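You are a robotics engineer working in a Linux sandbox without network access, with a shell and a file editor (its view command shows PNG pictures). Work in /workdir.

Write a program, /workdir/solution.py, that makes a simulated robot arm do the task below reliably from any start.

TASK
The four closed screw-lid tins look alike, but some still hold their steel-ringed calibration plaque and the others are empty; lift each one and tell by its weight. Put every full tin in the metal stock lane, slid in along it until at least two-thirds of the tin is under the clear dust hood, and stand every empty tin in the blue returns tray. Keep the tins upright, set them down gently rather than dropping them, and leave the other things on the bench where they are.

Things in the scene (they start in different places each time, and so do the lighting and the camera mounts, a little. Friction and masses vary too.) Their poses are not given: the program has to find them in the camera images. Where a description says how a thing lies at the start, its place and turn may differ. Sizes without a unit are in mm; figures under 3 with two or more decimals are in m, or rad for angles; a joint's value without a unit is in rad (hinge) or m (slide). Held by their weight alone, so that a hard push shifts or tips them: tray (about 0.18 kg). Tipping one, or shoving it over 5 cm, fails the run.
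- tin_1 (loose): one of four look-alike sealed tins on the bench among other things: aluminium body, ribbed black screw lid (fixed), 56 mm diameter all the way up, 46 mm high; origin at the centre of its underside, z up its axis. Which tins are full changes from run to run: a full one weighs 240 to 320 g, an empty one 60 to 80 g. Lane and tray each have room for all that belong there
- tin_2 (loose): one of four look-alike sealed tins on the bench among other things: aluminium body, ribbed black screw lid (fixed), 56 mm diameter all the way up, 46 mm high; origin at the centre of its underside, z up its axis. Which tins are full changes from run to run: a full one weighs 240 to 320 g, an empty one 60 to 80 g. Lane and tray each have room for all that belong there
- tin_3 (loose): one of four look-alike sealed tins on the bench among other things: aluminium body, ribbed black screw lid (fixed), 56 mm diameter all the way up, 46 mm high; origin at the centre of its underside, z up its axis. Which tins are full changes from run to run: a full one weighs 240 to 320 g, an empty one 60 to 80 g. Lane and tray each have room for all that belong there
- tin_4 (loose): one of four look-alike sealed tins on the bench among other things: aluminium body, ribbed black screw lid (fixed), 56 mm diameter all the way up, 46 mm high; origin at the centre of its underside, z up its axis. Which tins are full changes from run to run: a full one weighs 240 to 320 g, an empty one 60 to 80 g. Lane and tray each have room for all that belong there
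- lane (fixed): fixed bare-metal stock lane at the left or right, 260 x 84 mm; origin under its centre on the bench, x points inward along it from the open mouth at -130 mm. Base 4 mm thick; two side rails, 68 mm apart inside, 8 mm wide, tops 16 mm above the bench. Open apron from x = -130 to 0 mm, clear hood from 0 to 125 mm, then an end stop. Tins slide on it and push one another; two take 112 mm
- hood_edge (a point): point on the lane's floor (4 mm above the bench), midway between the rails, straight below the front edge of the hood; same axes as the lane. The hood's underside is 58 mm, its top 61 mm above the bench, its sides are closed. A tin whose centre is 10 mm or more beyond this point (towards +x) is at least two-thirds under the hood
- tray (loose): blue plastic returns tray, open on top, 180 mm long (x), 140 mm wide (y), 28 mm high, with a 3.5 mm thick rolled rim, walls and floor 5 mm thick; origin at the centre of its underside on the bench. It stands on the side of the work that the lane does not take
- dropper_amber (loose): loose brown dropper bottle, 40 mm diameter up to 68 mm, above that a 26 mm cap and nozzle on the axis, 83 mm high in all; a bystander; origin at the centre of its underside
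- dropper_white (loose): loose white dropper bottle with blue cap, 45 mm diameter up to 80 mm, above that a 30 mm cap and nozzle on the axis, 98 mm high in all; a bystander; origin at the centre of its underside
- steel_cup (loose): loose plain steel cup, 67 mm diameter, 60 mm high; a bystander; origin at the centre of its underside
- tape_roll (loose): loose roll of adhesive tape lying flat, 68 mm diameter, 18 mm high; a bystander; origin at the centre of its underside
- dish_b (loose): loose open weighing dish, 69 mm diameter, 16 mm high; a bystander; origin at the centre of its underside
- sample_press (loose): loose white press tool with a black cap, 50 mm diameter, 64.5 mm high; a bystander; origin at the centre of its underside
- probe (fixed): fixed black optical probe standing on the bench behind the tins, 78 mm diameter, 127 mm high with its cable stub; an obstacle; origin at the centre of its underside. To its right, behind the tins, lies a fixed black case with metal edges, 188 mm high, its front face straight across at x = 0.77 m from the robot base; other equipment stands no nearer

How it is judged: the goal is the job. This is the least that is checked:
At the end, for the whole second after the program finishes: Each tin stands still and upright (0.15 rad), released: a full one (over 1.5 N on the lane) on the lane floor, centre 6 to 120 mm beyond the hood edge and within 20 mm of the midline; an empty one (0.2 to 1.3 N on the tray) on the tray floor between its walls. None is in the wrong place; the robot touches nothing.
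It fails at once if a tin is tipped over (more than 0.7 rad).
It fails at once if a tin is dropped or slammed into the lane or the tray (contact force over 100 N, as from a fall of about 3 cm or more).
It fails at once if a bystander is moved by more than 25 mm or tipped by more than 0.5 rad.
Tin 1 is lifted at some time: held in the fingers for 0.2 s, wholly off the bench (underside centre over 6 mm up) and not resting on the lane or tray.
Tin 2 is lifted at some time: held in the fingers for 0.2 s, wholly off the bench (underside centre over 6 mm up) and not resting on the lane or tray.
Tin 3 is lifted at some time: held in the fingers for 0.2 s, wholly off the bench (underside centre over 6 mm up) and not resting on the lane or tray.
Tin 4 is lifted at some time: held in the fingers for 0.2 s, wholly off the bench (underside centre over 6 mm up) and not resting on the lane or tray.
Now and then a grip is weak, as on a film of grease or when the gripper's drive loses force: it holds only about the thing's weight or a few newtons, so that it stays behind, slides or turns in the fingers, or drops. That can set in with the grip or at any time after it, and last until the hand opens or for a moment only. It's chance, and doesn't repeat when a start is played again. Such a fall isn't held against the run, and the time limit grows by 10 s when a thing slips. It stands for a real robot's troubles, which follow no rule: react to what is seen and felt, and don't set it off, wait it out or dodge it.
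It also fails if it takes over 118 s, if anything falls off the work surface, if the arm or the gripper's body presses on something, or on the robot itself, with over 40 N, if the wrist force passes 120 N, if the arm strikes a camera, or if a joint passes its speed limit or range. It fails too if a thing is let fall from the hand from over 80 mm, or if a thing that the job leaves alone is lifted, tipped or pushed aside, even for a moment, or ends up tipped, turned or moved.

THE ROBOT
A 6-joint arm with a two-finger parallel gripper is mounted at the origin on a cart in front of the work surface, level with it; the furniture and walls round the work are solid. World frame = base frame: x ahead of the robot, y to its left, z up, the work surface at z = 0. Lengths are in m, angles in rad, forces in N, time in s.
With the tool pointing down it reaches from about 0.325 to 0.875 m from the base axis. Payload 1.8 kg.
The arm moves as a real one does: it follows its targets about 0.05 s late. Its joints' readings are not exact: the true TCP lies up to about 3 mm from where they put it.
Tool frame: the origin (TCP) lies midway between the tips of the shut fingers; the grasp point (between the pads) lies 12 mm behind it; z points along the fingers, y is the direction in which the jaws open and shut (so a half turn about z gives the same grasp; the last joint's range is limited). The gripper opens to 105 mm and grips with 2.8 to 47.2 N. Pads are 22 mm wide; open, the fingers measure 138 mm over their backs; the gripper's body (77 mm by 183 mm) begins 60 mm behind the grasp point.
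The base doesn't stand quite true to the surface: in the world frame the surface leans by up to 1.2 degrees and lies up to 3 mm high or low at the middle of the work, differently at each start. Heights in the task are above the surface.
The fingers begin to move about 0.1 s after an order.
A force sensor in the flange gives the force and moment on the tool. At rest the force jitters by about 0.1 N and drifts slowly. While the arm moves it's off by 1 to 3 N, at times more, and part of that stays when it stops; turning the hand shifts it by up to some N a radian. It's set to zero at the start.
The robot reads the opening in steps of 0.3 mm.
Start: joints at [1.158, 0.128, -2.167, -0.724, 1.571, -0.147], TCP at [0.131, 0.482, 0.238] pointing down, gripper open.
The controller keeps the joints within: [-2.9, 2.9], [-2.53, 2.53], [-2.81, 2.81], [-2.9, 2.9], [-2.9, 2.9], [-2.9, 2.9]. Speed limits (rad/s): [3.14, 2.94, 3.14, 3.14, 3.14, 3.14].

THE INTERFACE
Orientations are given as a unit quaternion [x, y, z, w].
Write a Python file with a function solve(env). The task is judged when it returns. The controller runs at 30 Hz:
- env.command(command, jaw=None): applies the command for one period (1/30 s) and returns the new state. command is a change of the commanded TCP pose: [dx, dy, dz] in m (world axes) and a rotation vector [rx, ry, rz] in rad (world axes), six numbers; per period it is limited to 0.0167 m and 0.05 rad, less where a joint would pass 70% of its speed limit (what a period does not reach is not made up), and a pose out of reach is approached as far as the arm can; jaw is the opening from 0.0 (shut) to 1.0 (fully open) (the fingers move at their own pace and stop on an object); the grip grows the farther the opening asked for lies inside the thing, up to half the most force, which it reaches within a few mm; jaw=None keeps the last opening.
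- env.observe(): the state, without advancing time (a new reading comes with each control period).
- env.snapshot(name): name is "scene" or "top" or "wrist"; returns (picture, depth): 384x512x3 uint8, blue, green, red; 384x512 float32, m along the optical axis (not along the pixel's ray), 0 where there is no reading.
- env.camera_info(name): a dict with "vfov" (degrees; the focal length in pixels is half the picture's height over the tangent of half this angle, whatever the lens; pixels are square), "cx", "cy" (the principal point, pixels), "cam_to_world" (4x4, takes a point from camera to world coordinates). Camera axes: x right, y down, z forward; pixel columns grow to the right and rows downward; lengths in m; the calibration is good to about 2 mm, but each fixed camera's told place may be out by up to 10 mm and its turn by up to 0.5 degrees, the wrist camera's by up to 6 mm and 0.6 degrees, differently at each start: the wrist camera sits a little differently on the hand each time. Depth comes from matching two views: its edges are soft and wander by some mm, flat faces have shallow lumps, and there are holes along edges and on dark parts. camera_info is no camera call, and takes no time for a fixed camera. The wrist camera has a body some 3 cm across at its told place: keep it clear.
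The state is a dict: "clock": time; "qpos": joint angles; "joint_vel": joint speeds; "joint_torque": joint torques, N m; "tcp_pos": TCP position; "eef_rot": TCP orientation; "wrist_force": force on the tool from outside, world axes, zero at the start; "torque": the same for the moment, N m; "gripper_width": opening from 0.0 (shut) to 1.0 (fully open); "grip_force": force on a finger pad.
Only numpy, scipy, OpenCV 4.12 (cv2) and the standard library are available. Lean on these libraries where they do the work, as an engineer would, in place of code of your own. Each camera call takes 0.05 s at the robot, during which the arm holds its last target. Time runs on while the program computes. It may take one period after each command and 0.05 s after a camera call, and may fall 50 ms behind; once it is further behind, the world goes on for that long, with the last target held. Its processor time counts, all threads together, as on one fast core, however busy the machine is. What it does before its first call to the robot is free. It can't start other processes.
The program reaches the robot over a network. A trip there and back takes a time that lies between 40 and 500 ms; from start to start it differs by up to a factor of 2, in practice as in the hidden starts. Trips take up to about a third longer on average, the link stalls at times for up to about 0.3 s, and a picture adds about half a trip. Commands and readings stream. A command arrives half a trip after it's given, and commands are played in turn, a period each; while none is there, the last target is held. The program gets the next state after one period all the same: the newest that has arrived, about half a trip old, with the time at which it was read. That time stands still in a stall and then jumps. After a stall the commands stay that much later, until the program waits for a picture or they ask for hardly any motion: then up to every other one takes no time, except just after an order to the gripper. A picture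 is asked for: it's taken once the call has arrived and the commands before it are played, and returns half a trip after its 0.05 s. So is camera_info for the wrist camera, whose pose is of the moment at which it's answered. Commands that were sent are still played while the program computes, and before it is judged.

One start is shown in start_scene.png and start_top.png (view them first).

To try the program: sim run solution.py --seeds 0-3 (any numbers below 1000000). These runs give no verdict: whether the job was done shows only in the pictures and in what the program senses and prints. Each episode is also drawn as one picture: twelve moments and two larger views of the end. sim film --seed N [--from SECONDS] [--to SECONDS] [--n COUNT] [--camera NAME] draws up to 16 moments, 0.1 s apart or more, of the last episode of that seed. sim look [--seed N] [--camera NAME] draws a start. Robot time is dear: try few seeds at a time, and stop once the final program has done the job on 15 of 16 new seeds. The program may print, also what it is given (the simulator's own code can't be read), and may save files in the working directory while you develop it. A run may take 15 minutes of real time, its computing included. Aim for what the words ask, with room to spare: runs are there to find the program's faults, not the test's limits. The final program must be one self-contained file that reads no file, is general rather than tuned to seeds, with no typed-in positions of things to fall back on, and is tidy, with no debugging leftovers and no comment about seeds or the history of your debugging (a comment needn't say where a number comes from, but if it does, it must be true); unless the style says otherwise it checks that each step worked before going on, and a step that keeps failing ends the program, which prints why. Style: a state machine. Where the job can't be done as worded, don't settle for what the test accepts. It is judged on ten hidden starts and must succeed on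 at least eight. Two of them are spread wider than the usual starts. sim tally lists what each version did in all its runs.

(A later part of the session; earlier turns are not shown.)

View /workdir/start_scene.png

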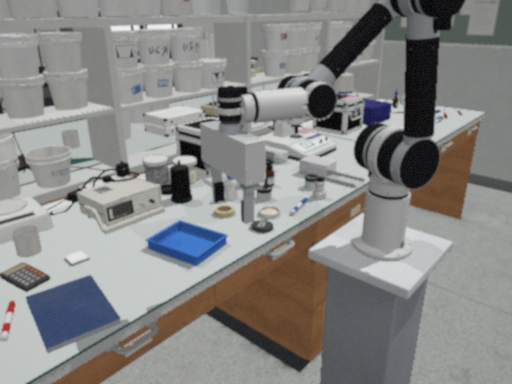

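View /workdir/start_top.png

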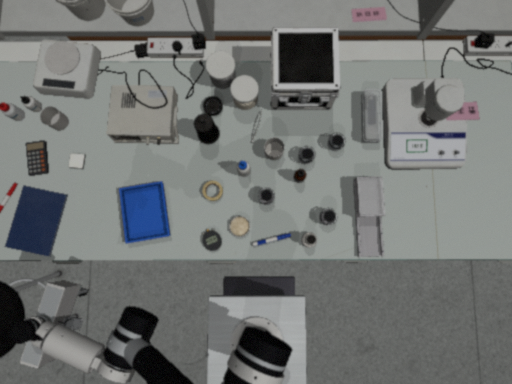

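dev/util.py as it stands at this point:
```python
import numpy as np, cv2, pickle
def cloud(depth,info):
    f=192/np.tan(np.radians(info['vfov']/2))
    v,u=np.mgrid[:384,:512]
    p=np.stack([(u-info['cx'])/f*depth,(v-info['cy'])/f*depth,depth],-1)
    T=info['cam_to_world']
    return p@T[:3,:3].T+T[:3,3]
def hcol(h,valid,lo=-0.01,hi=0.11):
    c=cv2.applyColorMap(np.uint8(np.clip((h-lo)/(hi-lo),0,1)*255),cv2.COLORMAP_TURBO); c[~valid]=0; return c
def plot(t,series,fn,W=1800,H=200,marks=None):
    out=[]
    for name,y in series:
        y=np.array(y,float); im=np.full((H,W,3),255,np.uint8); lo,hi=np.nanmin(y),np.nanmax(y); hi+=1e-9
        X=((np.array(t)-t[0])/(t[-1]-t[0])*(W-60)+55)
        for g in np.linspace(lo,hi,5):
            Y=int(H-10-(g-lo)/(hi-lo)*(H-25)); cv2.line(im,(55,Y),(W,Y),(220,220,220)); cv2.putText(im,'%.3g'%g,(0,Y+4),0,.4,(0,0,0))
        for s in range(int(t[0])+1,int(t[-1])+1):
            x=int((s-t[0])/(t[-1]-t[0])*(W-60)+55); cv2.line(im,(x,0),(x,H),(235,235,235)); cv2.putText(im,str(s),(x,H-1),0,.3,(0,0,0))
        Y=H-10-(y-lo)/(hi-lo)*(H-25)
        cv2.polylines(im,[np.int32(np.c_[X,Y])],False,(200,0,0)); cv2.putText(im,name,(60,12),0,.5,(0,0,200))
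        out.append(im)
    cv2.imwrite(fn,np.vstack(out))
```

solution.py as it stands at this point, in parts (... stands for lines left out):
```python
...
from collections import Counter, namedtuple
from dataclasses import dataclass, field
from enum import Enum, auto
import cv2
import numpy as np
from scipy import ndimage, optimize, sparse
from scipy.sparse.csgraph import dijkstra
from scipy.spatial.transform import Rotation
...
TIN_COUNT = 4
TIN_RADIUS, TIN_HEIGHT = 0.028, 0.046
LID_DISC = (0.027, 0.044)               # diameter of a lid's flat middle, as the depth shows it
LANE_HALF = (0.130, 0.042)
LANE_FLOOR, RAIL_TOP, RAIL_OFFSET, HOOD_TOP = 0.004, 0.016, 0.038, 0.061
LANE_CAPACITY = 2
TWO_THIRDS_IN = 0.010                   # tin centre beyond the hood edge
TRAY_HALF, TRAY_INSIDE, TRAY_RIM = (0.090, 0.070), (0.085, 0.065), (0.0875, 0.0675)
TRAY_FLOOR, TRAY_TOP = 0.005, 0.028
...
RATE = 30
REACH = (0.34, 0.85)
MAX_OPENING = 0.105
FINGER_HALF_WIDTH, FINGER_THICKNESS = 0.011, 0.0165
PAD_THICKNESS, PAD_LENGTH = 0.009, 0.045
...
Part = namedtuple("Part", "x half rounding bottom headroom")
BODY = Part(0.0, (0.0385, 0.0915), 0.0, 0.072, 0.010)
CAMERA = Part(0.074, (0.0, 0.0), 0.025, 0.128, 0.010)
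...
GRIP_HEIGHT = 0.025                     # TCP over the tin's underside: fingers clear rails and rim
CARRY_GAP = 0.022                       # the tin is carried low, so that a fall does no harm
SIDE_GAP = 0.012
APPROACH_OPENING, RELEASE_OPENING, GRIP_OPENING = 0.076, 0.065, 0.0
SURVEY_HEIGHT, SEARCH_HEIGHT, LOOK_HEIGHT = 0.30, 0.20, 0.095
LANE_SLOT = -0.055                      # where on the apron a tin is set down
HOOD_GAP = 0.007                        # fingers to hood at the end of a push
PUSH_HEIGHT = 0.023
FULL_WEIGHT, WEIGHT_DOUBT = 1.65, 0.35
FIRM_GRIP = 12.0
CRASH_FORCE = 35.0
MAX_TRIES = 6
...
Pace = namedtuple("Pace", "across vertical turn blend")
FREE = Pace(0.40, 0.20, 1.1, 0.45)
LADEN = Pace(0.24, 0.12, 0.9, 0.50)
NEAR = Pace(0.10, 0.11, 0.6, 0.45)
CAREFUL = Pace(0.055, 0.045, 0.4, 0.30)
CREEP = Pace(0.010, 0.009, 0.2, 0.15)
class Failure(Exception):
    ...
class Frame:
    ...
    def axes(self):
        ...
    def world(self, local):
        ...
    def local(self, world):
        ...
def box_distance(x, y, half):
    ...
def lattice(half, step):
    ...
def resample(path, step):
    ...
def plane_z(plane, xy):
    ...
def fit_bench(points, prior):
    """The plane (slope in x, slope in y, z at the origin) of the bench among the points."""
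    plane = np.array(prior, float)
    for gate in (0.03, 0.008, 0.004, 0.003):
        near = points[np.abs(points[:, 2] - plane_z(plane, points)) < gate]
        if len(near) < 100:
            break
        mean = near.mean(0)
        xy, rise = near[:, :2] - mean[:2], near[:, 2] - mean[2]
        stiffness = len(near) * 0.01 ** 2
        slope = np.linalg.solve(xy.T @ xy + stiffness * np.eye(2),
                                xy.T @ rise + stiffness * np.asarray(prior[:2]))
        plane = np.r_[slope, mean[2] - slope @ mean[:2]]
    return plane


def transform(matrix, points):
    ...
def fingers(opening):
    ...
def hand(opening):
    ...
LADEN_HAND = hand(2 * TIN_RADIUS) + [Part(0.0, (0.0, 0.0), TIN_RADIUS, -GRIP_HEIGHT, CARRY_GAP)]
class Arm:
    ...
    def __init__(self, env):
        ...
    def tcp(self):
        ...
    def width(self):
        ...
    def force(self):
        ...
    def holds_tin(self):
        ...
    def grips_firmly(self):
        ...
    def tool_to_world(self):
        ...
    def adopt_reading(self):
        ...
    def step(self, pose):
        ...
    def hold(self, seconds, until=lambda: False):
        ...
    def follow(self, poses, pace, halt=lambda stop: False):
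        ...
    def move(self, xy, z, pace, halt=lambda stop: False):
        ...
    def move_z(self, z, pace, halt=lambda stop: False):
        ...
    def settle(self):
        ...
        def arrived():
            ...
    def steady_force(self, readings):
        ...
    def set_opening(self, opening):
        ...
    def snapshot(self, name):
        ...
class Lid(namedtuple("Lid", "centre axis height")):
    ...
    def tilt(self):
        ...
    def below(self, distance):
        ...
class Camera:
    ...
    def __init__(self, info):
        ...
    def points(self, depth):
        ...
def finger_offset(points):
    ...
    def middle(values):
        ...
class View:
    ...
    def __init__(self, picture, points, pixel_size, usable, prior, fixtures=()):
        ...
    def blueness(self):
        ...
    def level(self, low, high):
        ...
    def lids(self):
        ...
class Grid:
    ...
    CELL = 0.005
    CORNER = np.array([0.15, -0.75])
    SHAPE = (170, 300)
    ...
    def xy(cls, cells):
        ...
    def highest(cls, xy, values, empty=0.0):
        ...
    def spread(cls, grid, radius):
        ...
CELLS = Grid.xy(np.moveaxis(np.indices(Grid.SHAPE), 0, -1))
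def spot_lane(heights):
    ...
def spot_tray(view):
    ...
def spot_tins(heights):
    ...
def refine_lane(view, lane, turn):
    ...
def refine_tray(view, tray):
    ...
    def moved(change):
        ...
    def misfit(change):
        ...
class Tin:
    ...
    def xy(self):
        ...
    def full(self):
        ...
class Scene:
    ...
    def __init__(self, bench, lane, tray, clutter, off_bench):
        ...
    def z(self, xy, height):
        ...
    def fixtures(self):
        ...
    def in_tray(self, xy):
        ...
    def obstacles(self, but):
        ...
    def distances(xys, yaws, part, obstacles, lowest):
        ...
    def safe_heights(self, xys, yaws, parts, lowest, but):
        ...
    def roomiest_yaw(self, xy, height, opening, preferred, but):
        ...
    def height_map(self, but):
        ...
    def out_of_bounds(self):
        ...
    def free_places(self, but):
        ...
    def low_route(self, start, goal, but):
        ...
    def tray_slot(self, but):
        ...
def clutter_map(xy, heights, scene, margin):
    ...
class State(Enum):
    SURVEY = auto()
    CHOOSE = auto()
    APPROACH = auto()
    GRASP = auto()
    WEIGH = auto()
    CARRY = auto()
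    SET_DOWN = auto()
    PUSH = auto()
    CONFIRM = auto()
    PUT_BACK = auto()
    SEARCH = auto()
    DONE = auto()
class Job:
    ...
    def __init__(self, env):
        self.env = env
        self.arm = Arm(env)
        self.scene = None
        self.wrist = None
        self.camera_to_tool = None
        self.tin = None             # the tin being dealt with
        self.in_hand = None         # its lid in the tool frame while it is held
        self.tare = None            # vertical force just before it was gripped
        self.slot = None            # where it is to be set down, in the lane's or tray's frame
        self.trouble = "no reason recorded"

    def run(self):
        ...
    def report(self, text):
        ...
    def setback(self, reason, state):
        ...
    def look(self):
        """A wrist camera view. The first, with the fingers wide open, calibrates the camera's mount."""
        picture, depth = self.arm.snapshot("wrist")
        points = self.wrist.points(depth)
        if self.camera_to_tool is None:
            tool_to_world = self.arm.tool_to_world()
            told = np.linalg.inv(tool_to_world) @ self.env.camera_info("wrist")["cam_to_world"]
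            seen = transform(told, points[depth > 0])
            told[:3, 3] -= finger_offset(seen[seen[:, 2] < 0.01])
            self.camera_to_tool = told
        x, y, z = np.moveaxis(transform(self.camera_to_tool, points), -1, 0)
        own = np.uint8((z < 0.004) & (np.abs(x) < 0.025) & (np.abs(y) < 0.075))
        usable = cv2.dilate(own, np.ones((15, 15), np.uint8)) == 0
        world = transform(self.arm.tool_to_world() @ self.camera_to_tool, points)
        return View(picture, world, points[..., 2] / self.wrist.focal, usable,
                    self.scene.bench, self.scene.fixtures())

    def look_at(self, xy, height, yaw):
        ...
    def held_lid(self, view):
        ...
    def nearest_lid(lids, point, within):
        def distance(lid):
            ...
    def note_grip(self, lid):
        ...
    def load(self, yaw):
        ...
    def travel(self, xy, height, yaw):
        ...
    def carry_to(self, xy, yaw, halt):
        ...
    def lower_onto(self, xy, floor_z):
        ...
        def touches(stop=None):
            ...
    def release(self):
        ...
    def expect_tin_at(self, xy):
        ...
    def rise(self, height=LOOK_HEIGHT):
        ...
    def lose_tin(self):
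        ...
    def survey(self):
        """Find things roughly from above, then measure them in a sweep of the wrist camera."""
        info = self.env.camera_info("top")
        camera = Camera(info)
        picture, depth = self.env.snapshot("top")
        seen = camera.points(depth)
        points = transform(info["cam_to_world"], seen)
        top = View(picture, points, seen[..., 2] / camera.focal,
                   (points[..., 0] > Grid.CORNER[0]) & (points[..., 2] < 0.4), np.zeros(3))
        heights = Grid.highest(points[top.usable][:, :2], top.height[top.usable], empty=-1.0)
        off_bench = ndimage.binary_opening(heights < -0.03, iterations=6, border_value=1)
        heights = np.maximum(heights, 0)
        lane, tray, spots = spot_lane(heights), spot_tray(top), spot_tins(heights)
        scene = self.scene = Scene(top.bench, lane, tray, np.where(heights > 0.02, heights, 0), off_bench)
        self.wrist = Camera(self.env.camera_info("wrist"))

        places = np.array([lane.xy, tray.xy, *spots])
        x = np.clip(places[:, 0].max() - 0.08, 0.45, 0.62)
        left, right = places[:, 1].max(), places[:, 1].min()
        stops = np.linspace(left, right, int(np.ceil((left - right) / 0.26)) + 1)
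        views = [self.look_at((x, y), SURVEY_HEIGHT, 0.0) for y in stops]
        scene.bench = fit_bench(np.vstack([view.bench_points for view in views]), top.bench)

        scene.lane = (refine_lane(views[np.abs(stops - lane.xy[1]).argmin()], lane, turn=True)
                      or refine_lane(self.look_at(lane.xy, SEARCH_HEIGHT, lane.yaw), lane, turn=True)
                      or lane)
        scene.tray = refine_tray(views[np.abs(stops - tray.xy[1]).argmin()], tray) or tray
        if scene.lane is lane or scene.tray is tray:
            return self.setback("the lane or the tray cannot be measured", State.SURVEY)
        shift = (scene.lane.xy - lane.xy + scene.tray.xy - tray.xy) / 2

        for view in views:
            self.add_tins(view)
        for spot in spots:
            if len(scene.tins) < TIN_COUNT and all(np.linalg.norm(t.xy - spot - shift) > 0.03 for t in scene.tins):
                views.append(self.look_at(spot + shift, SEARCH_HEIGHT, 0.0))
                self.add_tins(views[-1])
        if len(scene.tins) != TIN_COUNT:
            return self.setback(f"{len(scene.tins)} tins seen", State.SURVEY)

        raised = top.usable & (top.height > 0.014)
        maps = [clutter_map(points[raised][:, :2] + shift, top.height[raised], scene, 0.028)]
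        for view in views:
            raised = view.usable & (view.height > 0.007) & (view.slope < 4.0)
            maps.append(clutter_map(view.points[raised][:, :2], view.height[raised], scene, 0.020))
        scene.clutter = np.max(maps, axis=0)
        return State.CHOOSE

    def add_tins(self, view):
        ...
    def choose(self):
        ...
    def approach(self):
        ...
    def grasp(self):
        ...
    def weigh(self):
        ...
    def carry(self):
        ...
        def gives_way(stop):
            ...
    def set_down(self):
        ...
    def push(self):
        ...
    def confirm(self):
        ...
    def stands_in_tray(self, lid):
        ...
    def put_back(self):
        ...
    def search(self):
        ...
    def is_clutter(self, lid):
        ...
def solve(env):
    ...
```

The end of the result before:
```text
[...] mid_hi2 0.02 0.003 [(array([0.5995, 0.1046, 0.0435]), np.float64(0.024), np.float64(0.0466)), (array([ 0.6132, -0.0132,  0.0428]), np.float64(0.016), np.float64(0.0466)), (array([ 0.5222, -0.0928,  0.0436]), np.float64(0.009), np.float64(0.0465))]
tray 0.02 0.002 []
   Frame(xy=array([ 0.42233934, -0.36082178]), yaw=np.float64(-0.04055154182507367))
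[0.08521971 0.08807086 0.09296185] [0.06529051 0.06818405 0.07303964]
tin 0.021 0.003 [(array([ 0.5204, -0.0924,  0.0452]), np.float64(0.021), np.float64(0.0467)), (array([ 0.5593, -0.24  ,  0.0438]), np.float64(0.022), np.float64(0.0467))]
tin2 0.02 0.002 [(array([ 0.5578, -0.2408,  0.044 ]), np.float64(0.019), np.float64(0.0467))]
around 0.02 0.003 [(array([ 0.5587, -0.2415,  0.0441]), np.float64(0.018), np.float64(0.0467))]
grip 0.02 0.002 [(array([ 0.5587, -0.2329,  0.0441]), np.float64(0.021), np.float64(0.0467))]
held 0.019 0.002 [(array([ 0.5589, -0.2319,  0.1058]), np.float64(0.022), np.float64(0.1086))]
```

```bash
cd /workdir; python3 - <<'E'
s=open('solution.py').read()
s=s.replace('''        if self.camera_to_tool is None:
            tool_to_world = self.arm.tool_to_world()
            told = np.linalg.inv(tool_to_world) @ self.env.camera_info("wrist")["cam_to_world"]
            seen = transform(told, points[depth > 0])
            told[:3, 3] -= finger_offset(seen[seen[:, 2] < 0.01])
            self.camera_to_tool = told
''','''        if not self.calibrated:
            seen = transform(self.camera_to_tool, points[depth > 0])
            self.camera_to_tool[:3, 3] -= finger_offset(seen[seen[:, 2] < 0.01])
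            self.calibrated = True
''')
s=s.replace('''        self.wrist = None
        self.camera_to_tool = None
''','''        info = env.camera_info("wrist")
        self.wrist = Camera(info)
        self.camera_to_tool = np.linalg.inv(self.arm.tool_to_world()) @ info["cam_to_world"]
        self.calibrated = False
''')
s=s.replace('''        self.wrist = Camera(self.env.camera_info("wrist"))
''','')
s=s.replace("for gate in (0.03, 0.008, 0.004, 0.003):","for gate in (0.03, 0.012, 0.008, 0.005, 0.004, 0.003):")
open('solution.py','w').write(s)
E
cat > dev/run.sh <<'E'
#!/bin/bash
cd /workdir; cat solution.py dev/tail.py $2 > dev/rec.py; sim run dev/rec.py --seeds $1
E
chmod +x dev/run.sh; dev/run.sh 1-2
```

```text
seed 1: ran (80.69 s, 0.31 s of it while the program computed)
  peaks (forces smoothed over 0.04 s; joint_speed as a share of its limit): {'wrist_N': 23.38, 'joint_speed': 0.46}
  printed:
    [ 17.0 s] tin 4: weighs 3.07 N
    [ 30.1 s] tin 4: full, in the lane with its centre 21 mm beyond the hood's edge
    [ 36.9 s] tin 2: weighs 0.75 N
    [ 44.8 s] tin 2: empty, standing in the tray
    [ 51.9 s] tin 1: weighs 2.61 N
    [ 64.2 s] tin 1: full, in the lane with its centre 20 mm beyond the hood's edge
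    [ 71.2 s] tin 3: weighs 0.94 N
    [ 79.2 s] tin 3: empty, standing in the tray
    [ 79.2 s] all sorted
    data/r_21404913.pkl SURVEY@0.0 CHOOSE@9.6 APPROACH@9.6 GRASP@11.8 WEIGH@14.4 CARRY@17.0 SET_DOWN@20.3 PUSH@24.2 CONFIRM@28.5 CHOOSE@30.1 APPROACH@30.1 GRASP@32.0 WEIGH@34.4 CARRY@36.9 SET_DOWN@40.1 CONFIRM@43.4 CHOOSE@44.8 APPROACH@44.8 GRASP@47.0 WEIGH@49.5 CARRY@51.9 SET_DOWN@54.8 PUSH@58.4 CONFIRM@62.6 CHOOSE@64.2 APPROACH@64.2 GRASP@66.4 WEIGH@68.8 CARRY@71.2 SET_DOWN@73.7 CONFIRM@77.8 CHOOSE@79.2
seed 2: ran (77.82 s, 0.34 s of it while the program computed)
  peaks (forces smoothed over 0.04 s; joint_speed as a share of its limit): {'wrist_N': 19.99, 'joint_speed': 0.28}
  printed:
    [ 15.5 s] tin 4: weighs 0.82 N
    [ 25.1 s] tin 4: empty, standing in the tray
    [ 32.1 s] tin 1: weighs 3.48 N
    [ 44.7 s] tin 1: full, in the lane with its centre 22 mm beyond the hood's edge
    [ 51.2 s] tin 2: weighs 0.70 N
    [ 59.0 s] tin 2: empty, standing in the tray
    [ 65.8 s] tin 3: weighs 2.75 N
    [ 76.3 s] tin 3: full, in the lane with its centre 21 mm beyond the hood's edge
    [ 76.3 s] all sorted
    data/r_21404765.pkl SURVEY@0.0 CHOOSE@8.9 APPROACH@8.9 GRASP@11.0 WEIGH@13.3 CARRY@15.5 SET_DOWN@20.0 CONFIRM@23.8 CHOOSE@25.1 APPROACH@25.1 GRASP@27.4 WEIGH@29.7 CARRY@32.1 SET_DOWN@35.4 PUSH@39.1 CONFIRM@43.3 CHOOSE@44.7 APPROACH@44.7 GRASP@46.8 WEIGH@49.1 CARRY@51.2 SET_DOWN@54.3 CONFIRM@57.6 CHOOSE@59.0 APPROACH@59.0 GRASP@61.2 WEIGH@63.4 CARRY@65.8 SET_DOWN@67.5 PUSH@70.7 CONFIRM@75.0 CHOOSE@76.3
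seed 1 drawn, picture: /workdir/pics/film_5_1.png
seed 2 drawn, picture: /workdir/pics/film_5_2.png
2 run
```

View /workdir/pics/film_5_1.png

```bash
cd /workdir; cat > dev/show.py <<'E'
import sys; sys.path.insert(0,'dev'); sys.path.insert(0,'.')
from util import *
from solution import *
def mapim(d):
    s=d['scene']; sc=Scene(s['bench'],Frame(*s['lane']),Frame(*s['tray']),s['clutter'],s['off']); sc.tins=[Tin('',Lid(*t[0])) for t in s['tins']]
    h=sc.height_map(None); im=hcol(h,~sc.off_bench,0,.12); im[(h==0)&~sc.off_bench]=200
    im=cv2.resize(im,None,fx=4,fy=4,interpolation=cv2.INTER_NEAREST)
    for l in d['log']:
        if l['tag'] in('CARRY','PUT_BACK'):
            c=(l['tcp_pos'][:2]-Grid.CORNER)/Grid.CELL*4; col=hcol(np.array([[l['tcp_pos'][2]-GRIP_HEIGHT]]),np.array([[True]]),0,.12)[0,0]
            cv2.circle(im,(int(c[1]),int(c[0])),2,col.tolist(),-1)
    return im[::-1,::-1][120:620,150:1050]
if __name__=='__main__':
    ds=[pickle.load(open(f,'rb')) for f in sys.argv[1:]]
    ims=[mapim(d) for d in ds]
    if len(ims)%2: ims.append(ims[0]*0)
    cv2.imwrite('m2.png',np.vstack([np.hstack(ims[i:i+2]) for i in range(0,len(ims),2)]))
    log=ds[0]['log']; g=lambda k:np.array([l[k] for l in log])
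    plot(g('clock'),[('z',g('tcp_pos')[:,2].clip(0,.12)),('fz',g('wrist_force')[:,2].clip(-5,25)),('fx',g('wrist_force')[:,0]),('fy',g('wrist_force')[:,1]),('w',g('gripper_width')*105),('gf',g('grip_force'))],'m.png')
E
python3 dev/show.py data/r_21404913.pkl data/r_21404765.pkl
```

View /workdir/m.png

View /workdir/m2.png

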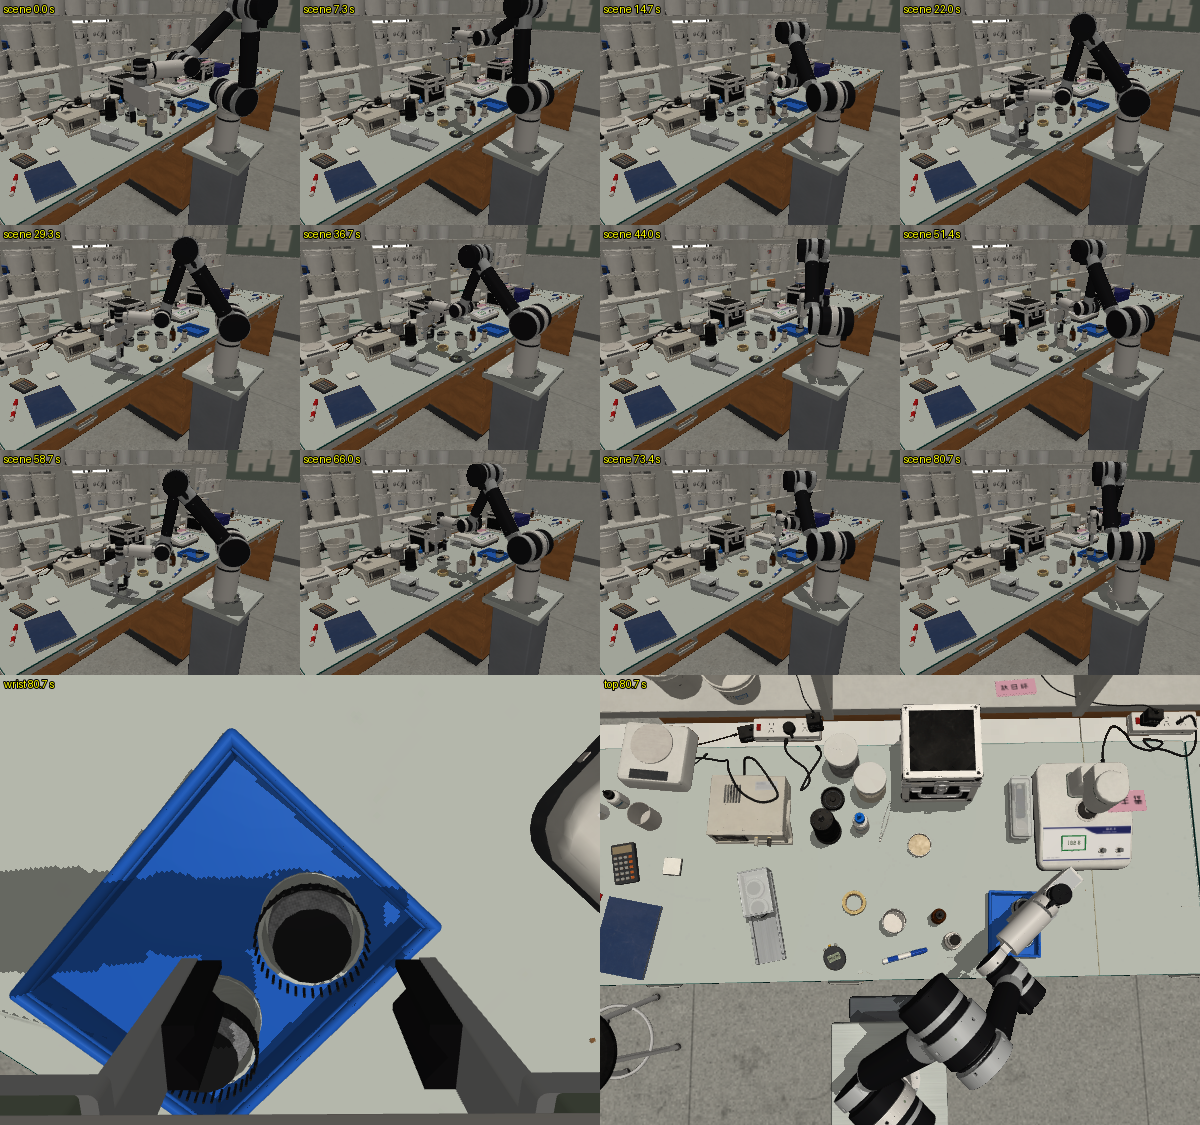

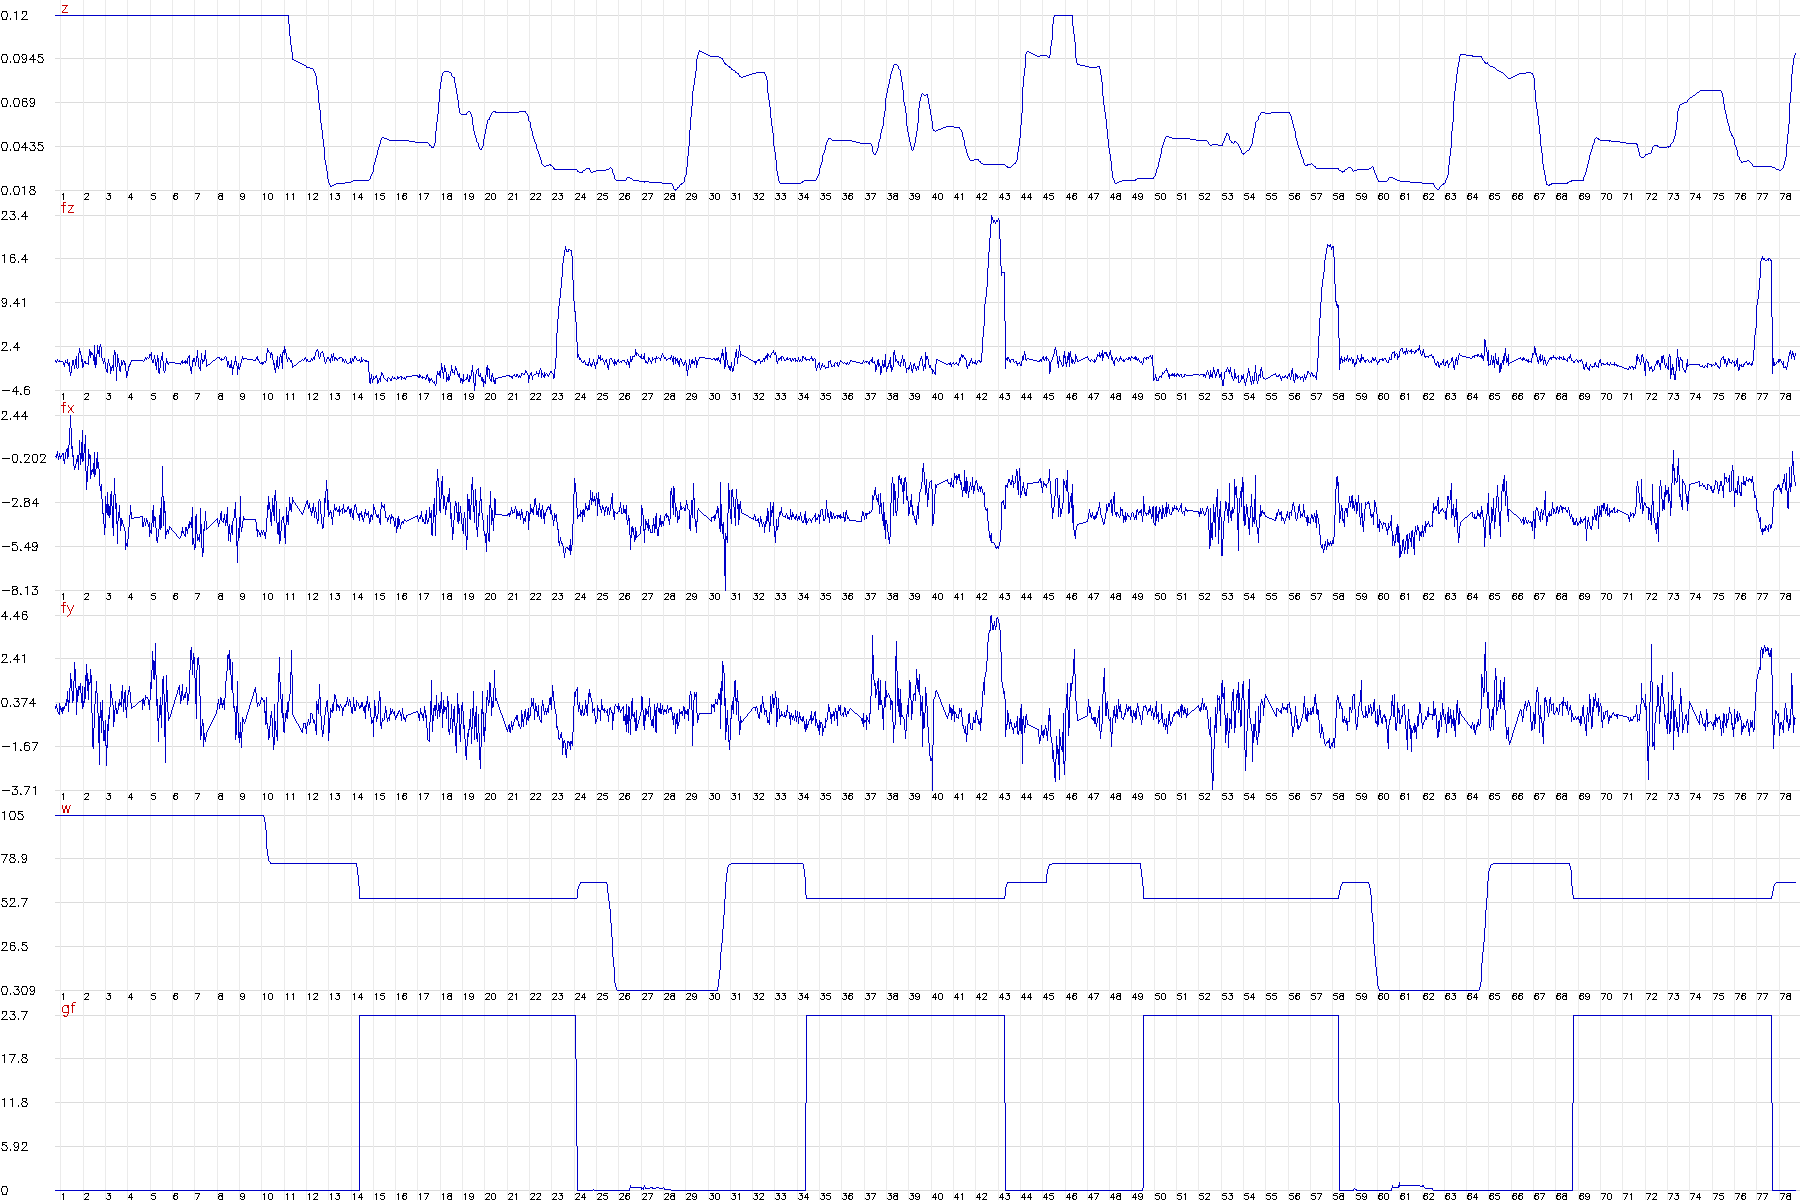

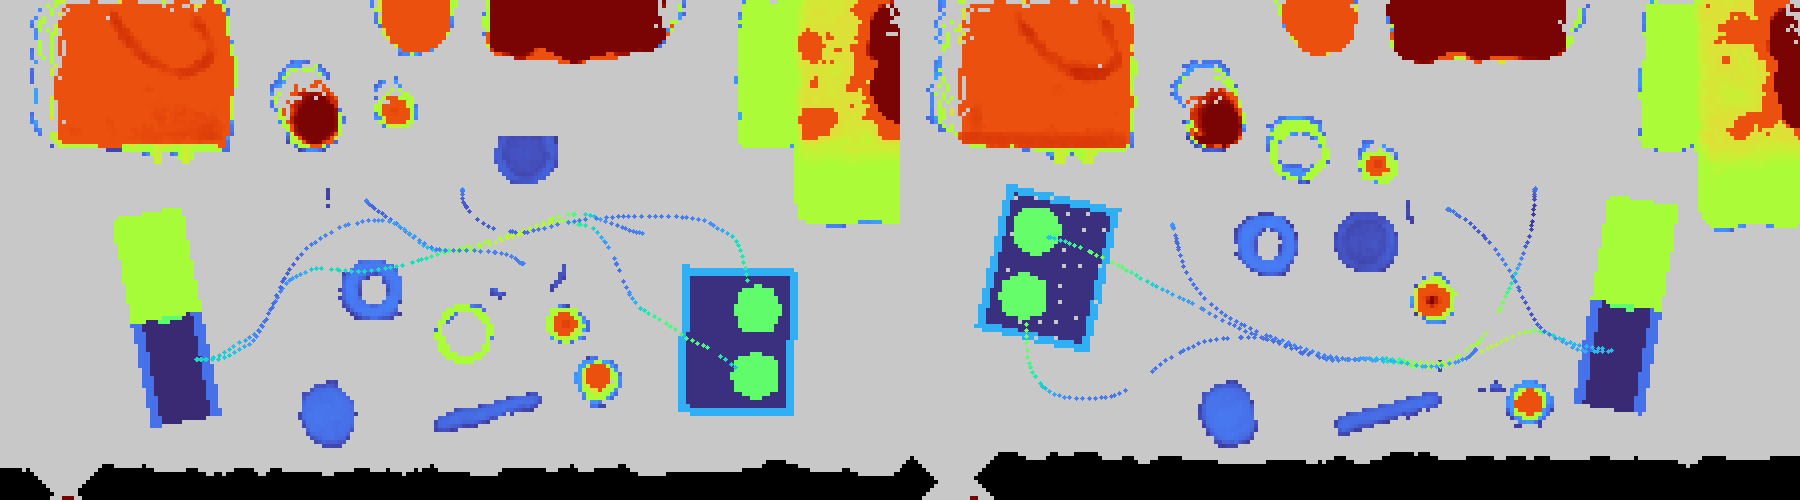

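```bash
cd /workdir; cat > dev/track.py <<'E'
import sys,itertools; sys.path.insert(0,'dev'); sys.path.insert(0,'.')
from util import *
for f in sys.argv[1:]:
    log=pickle.load(open(f,'rb'))['log']; C=np.array([l['cmd'][:3] for l in log]); P=np.array([l['tcp_pos'] for l in log])
    E=[]
    for i in range(len(log)):
        c=C[max(0,i-30):i+1]
        if len(c)>1: c=np.vstack([np.linspace(a,b,10) for a,b in zip(c[:-1],c[1:])])
        e=P[i]-c; E.append(e[np.linalg.norm(e,axis=1).argmin()])
    E=np.array(E)*1e3; tags=np.array([l['tag'] for l in log])
    print(f,' | '.join('%s xy%.1f z%.1f..%.1f'%(t,np.hypot(*E[tags==t][:,:2].T).max(),E[tags==t][:,2].min(),E[tags==t][:,2].max()) for t in dict.fromkeys(tags)))
E
python3 dev/track.py data/r_*; python3 - <<'E'
import pickle,numpy as np
log=pickle.load(open('/workdir/data/r_21404913.pkl','rb'))['log']
for l in log[::2]:
    if 40.6<l['clock']<43.5 or 21.6<l['clock']<24.2: print(l['tag'],round(l['clock'],2),(l['cmd'][:3]*1e3).round(1),(l['tcp_pos']*1e3).round(1),l['wrist_force'].round(1),round(l['gripper_width']*105,1))
E
```

```text
data/r_21404765.pkl SURVEY xy3.7 z-8.7..9.1 | APPROACH xy5.6 z-5.5..3.2 | GRASP xy5.1 z-2.3..2.4 | WEIGH xy4.3 z-0.2..4.2 | CARRY xy7.1 z-9.6..2.9 | SET_DOWN xy4.6 z-2.5..1.8 | CONFIRM xy5.7 z-3.9..7.0 | PUSH xy4.8 z-3.2..3.0
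data/r_21404913.pkl SURVEY xy3.9 z-8.2..9.0 | APPROACH xy4.8 z-4.1..4.9 | GRASP xy4.5 z-2.7..1.1 | WEIGH xy3.6 z-0.1..4.0 | CARRY xy8.6 z-8.0..3.0 | SET_DOWN xy8.1 z-6.2..1.4 | PUSH xy4.3 z-2.6..2.8 | CONFIRM xy4.4 z-3.2..5.2
SET_DOWN 21.65 [399.2 344.1  59.4] [399.1 345.   64. ] [-3.6  0.  -1.9] 55.3
SET_DOWN 21.73 [399.2 344.1  56.6] [399.2 345.1  63.9] [-4.1 -0.8 -2.2] 55.3
SET_DOWN 21.8 [399.2 344.1  53.6] [399.2 345.1  63.8] [-3.7 -0.1 -1.7] 55.3
SET_DOWN 21.84 [399.2 344.1  50.6] [399.1 345.   63.4] [-4.   0.1 -1.8] 55.3
SET_DOWN 21.93 [399.2 344.1  47.6] [398.2 344.5  60.8] [-3.5  0.1 -2.4] 55.3
SET_DOWN 22.0 [399.2 344.1  44.6] [398.  344.3  58.1] [-3.5 -0.3 -2.3] 55.3
SET_DOWN 22.06 [399.2 344.1  41.6] [398.3 344.4  55.4] [-3.  -0.2 -2.2] 55.3
SET_DOWN 22.13 [399.2 344.1  38.6] [398.1 344.4  51.4] [-3.3  0.3 -3. ] 55.3
SET_DOWN 22.18 [399.2 344.1  35.7] [398.  344.3  48.9] [-3.5  0.6 -2.2] 55.3
SET_DOWN 22.26 [399.2 344.1  33.5] [398.  344.3  45.5] [-2.6  0.3 -2. ] 55.3
SET_DOWN 22.33 [399.2 344.1  32.4] [398.4 344.6  42.6] [-3.5  0.2 -1.7] 55.3
SET_DOWN 22.39 [399.2 344.1  32.2] [398.9 344.9  40.5] [-3.2  0.2 -1.9] 55.3
SET_DOWN 22.44 [399.2 344.1  32.1] [399.  344.9  38.4] [-2.9 -0.3 -1.8] 55.3
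SET_DOWN 22.52 [399.2 344.1  31.7] [398.9 344.9  34.9] [-3.8 -0.6 -1.7] 55.3
SET_DOWN 22.58 [399.2 344.1  31.1] [398.7 344.7  32.9] [-3.   0.5 -1.9] 55.3
SET_DOWN 22.65 [399.2 344.1  30.5] [398.5 344.6  31.8] [-4.1 -0.2 -2.6] 55.3
SET_DOWN 22.72 [399.2 344.1  29.9] [398.6 344.7  32. ] [-3.7  0.1 -2.3] 55.3
SET_DOWN 22.79 [399.2 344.1  29.3] [398.8 344.8  32.1] [-3.2  0.1 -2.1] 55.3
SET_DOWN 22.85 [399.2 344.1  28.7] [399.  345.   32.4] [-3.1 -0.1 -2.5] 55.3
SET_DOWN 22.93 [399.2 344.1  28.1] [399.3 345.1  32.6] [-3.   0.3 -1.8] 55.3
SET_DOWN 22.98 [399.2 344.1  27.5] [399.3 345.1  32.2] [-3.3  0.  -1.7] 55.3
SET_DOWN 23.06 [399.2 344.1  26.9] [399.2 344.7  31.1] [-4.   0.7 -2.1] 55.3
SET_DOWN 23.11 [399.2 344.1  26.3] [399.4 344.5  30.4] [-3.7  0.4 -2.5] 55.3
SET_DOWN 23.19 [399.2 344.1  25.7] [400.1 344.6  29.8] [-3.9 -0.3  1.4] 55.3
SET_DOWN 23.27 [399.2 344.1  25.3] [400.7 344.9  29.8] [-4.5 -0.8  5.8] 55.3
SET_DOWN 23.32 [399.2 344.1  25.2] [401.  345.1  29.8] [-5.1 -1.3  8.1] 55.3
SET_DOWN 23.38 [399.2 344.1  25.2] [401.4 345.4  29.7] [-5.  -1.2 10.8] 55.3
SET_DOWN 23.47 [399.2 344.1  25.2] [402.  345.7  29.7] [-5.3 -1.5 14.3] 55.3
SET_DOWN 23.52 [399.2 344.1  25.7] [402.5 346.   29.7] [-5.6 -1.5 16.4] 55.3
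SET_DOWN 23.6 [399.2 344.1  26.8] [402.8 346.2  29.7] [-5.7 -1.6 18.2] 55.3
SET_DOWN 23.66 [399.2 344.1  28.1] [402.9 346.3  29.6] [-5.5 -2.2 17.6] 55.3
SET_DOWN 23.73 [399.2 344.1  28.7] [402.9 346.3  29.7] [-5.7 -1.5 17.5] 55.3
SET_DOWN 23.79 [399.2 344.1  28.7] [402.9 346.3  29.6] [-5.7 -1.5 17.8] 55.3
SET_DOWN 23.86 [399.2 344.1  28.7] [402.9 346.3  29.7] [-6.  -1.4 17.8] 55.3
SET_DOWN 23.92 [399.2 344.1  28.7] [402.9 346.3  29.7] [-5.3 -1.7 16. ] 55.3
SET_DOWN 24.0 [399.2 344.1  28.7] [402.8 346.2  29.7] [-1.6  0.9  9.3] 55.3
SET_DOWN 24.05 [399.2 344.1  28.7] [402.8 346.2  29.7] [-2.   0.7  7.7] 55.3
SET_DOWN 24.13 [399.2 344.1  28.7] [402.6 346.2  29.6] [-3.7  1.1  1.5] 55.9
SET_DOWN 24.19 [399.2 344.1  28.7] [401.7 345.6  28.6] [-3.7 -0.1  1. ] 61.8
SET_DOWN 40.74 [ 380.4 -377.8   53.8] [ 380.6 -377.2   55.1] [-1.5 -0.4 -0.5] 55.3
SET_DOWN 40.82 [ 380.4 -377.8   53.8] [ 380.7 -377.3   55.2] [-1.7 -0.1 -0.4] 55.3
SET_DOWN 40.88 [ 380.4 -377.8   53.8] [ 380.7 -377.3   55.2] [-1.6  0.1 -0.5] 55.3
SET_DOWN 40.9 [ 380.4 -377.8   53.6] [ 380.7 -377.3   55.2] [-1.4  0.1 -0.8] 55.3
SET_DOWN 41.02 [ 380.4 -377.8   52.7] [ 380.6 -377.2   54.7] [-1.9  0.2 -0.3] 55.3
SET_DOWN 41.07 [ 380.4 -377.9   50.6] [ 380.6 -377.1   54.5] [-1.4 -0.  -0.5] 55.3
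SET_DOWN 41.15 [ 380.5 -378.    47.8] [ 380.6 -377.1   54.4] [-1.7 -0.3 -0.2] 55.3
SET_DOWN 41.22 [ 380.5 -378.1   44.8] [ 380.5 -377.1   54.2] [-1.1 -0.4 -0.8] 55.3
SET_DOWN 41.28 [ 380.5 -378.3   41.8] [ 380.7 -377.3   54. ] [-1.1  0.1  0.5] 55.3
SET_DOWN 41.35 [ 380.5 -378.4   38.9] [ 380.9 -377.5   52.4] [-1.6  0.1  1. ] 55.3
SET_DOWN 41.41 [ 380.5 -378.5   36.8] [ 381.  -377.7   50. ] [-2.4 -0.6  0.6] 55.3
SET_DOWN 41.48 [ 380.5 -378.5   35.8] [ 380.9 -377.6   46. ] [-2.1 -1.   0.4] 55.3
SET_DOWN 41.55 [ 380.5 -378.5   35.6] [ 380.9 -377.5   42.6] [-2.2 -0.8  0.5] 55.3
SET_DOWN 41.6 [ 380.5 -378.5   35.5] [ 380.8 -377.4   40.2] [-1.4 -1.1 -0.6] 55.3
SET_DOWN 41.68 [ 380.5 -378.5   35.1] [ 380.7 -377.3   36.8] [-2.5 -0.2 -0.5] 55.3
SET_DOWN 41.73 [ 380.5 -378.5   34.5] [ 380.6 -377.1   35.5] [-2.1 -0.3 -0.2] 55.3
SET_DOWN 41.82 [ 380.5 -378.5   33.9] [ 380.7 -377.3   35.2] [-2.1 -0.9  0.5] 55.3
SET_DOWN 41.88 [ 380.5 -378.5   33.3] [ 380.8 -377.4   35.4] [-1.4 -0.9 -0. ] 55.3
SET_DOWN 41.95 [ 380.5 -378.5   32.7] [ 380.9 -377.6   35.5] [-2.  -0.6 -0.3] 55.3
SET_DOWN 42.01 [ 380.5 -378.5   32.1] [ 381.1 -377.8   35.8] [-1.7 -0.2 -0.1] 55.3
SET_DOWN 42.07 [ 380.5 -378.5   31.5] [ 381.3 -378.    36. ] [-1.8 -0.4 -0.2] 55.3
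SET_DOWN 42.12 [ 380.5 -378.5   30.9] [ 381.3 -378.    35.6] [-2.2 -0.6  0.1] 55.3
SET_DOWN 42.22 [ 380.5 -378.5   30.3] [ 381.1 -377.8   34.3] [-2.2 -0.4 -0.2] 55.3
SET_DOWN 42.23 [ 380.5 -378.5   29.7] [ 381.  -377.7   34. ] [-2.  -0.9 -0. ] 55.3
SET_DOWN 42.33 [ 380.5 -378.5   29.1] [ 380.7 -378.    32.9] [-2.4  1.3  5.3] 55.3
SET_DOWN 42.41 [ 380.5 -378.5   28.7] [ 381.2 -379.1   33. ] [-3.   1.5  8.4] 55.3
SET_DOWN 42.47 [ 380.5 -378.5   28.6] [ 381.4 -379.5   33. ] [-3.3  2.  10.7] 55.3
SET_DOWN 42.53 [ 380.5 -378.5   28.6] [ 381.7 -379.8   32.9] [-3.6  2.9 13.8] 55.3
SET_DOWN 42.62 [ 380.5 -378.5   28.6] [ 382.1 -380.4   32.9] [-4.8  3.7 18.6] 55.3
SET_DOWN 42.67 [ 380.5 -378.5   29. ] [ 382.3 -380.7   33. ] [-5.   4.4 21.5] 55.3
SET_DOWN 42.73 [ 380.5 -378.5   30.1] [ 382.5 -381.    33. ] [-5.2  4.4 23.4] 55.3
SET_DOWN 42.81 [ 380.5 -378.5   31.3] [ 382.6 -381.    33. ] [-5.3  3.8 22.3] 55.3
SET_DOWN 42.88 [ 380.5 -378.5   31.9] [ 382.6 -381.    33. ] [-5.5  3.8 22.1] 55.3
SET_DOWN 42.95 [ 380.5 -378.5   31.9] [ 382.6 -381.    32.9] [-5.5  4.3 22.4] 55.3
SET_DOWN 43.02 [ 380.5 -378.5   31.9] [ 382.6 -381.1   33. ] [-5.6  4.2 22.8] 55.3
SET_DOWN 43.08 [ 380.5 -378.5   31.9] [ 382.6 -381.    33. ] [-5.4  4.1 22.5] 55.3
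SET_DOWN 43.15 [ 380.5 -378.5   31.9] [ 382.6 -381.    33.1] [-3.9  2.  13.7] 55.3
SET_DOWN 43.21 [ 380.5 -378.5   31.9] [ 382.6 -381.    33.1] [-2.8  1.3 14.1] 55.3
SET_DOWN 43.27 [ 380.5 -378.5   31.9] [ 382.6 -381.    33.1] [-3.2  0.9 14.2] 55.3
SET_DOWN 43.35 [ 380.5 -378.5   31.9] [ 381.9 -380.2   32. ] [-1.8 -1.2  0.8] 61.2
CONFIRM 43.41 [ 380.5 -378.5   32. ] [ 381.7 -379.8   31.6] [-1.7 -0.7  0.6] 64.0
CONFIRM 43.48 [ 380.5 -378.5   32.6] [ 381.3 -379.4   31.1] [-1.4 -0.2  0.6] 64.6
```

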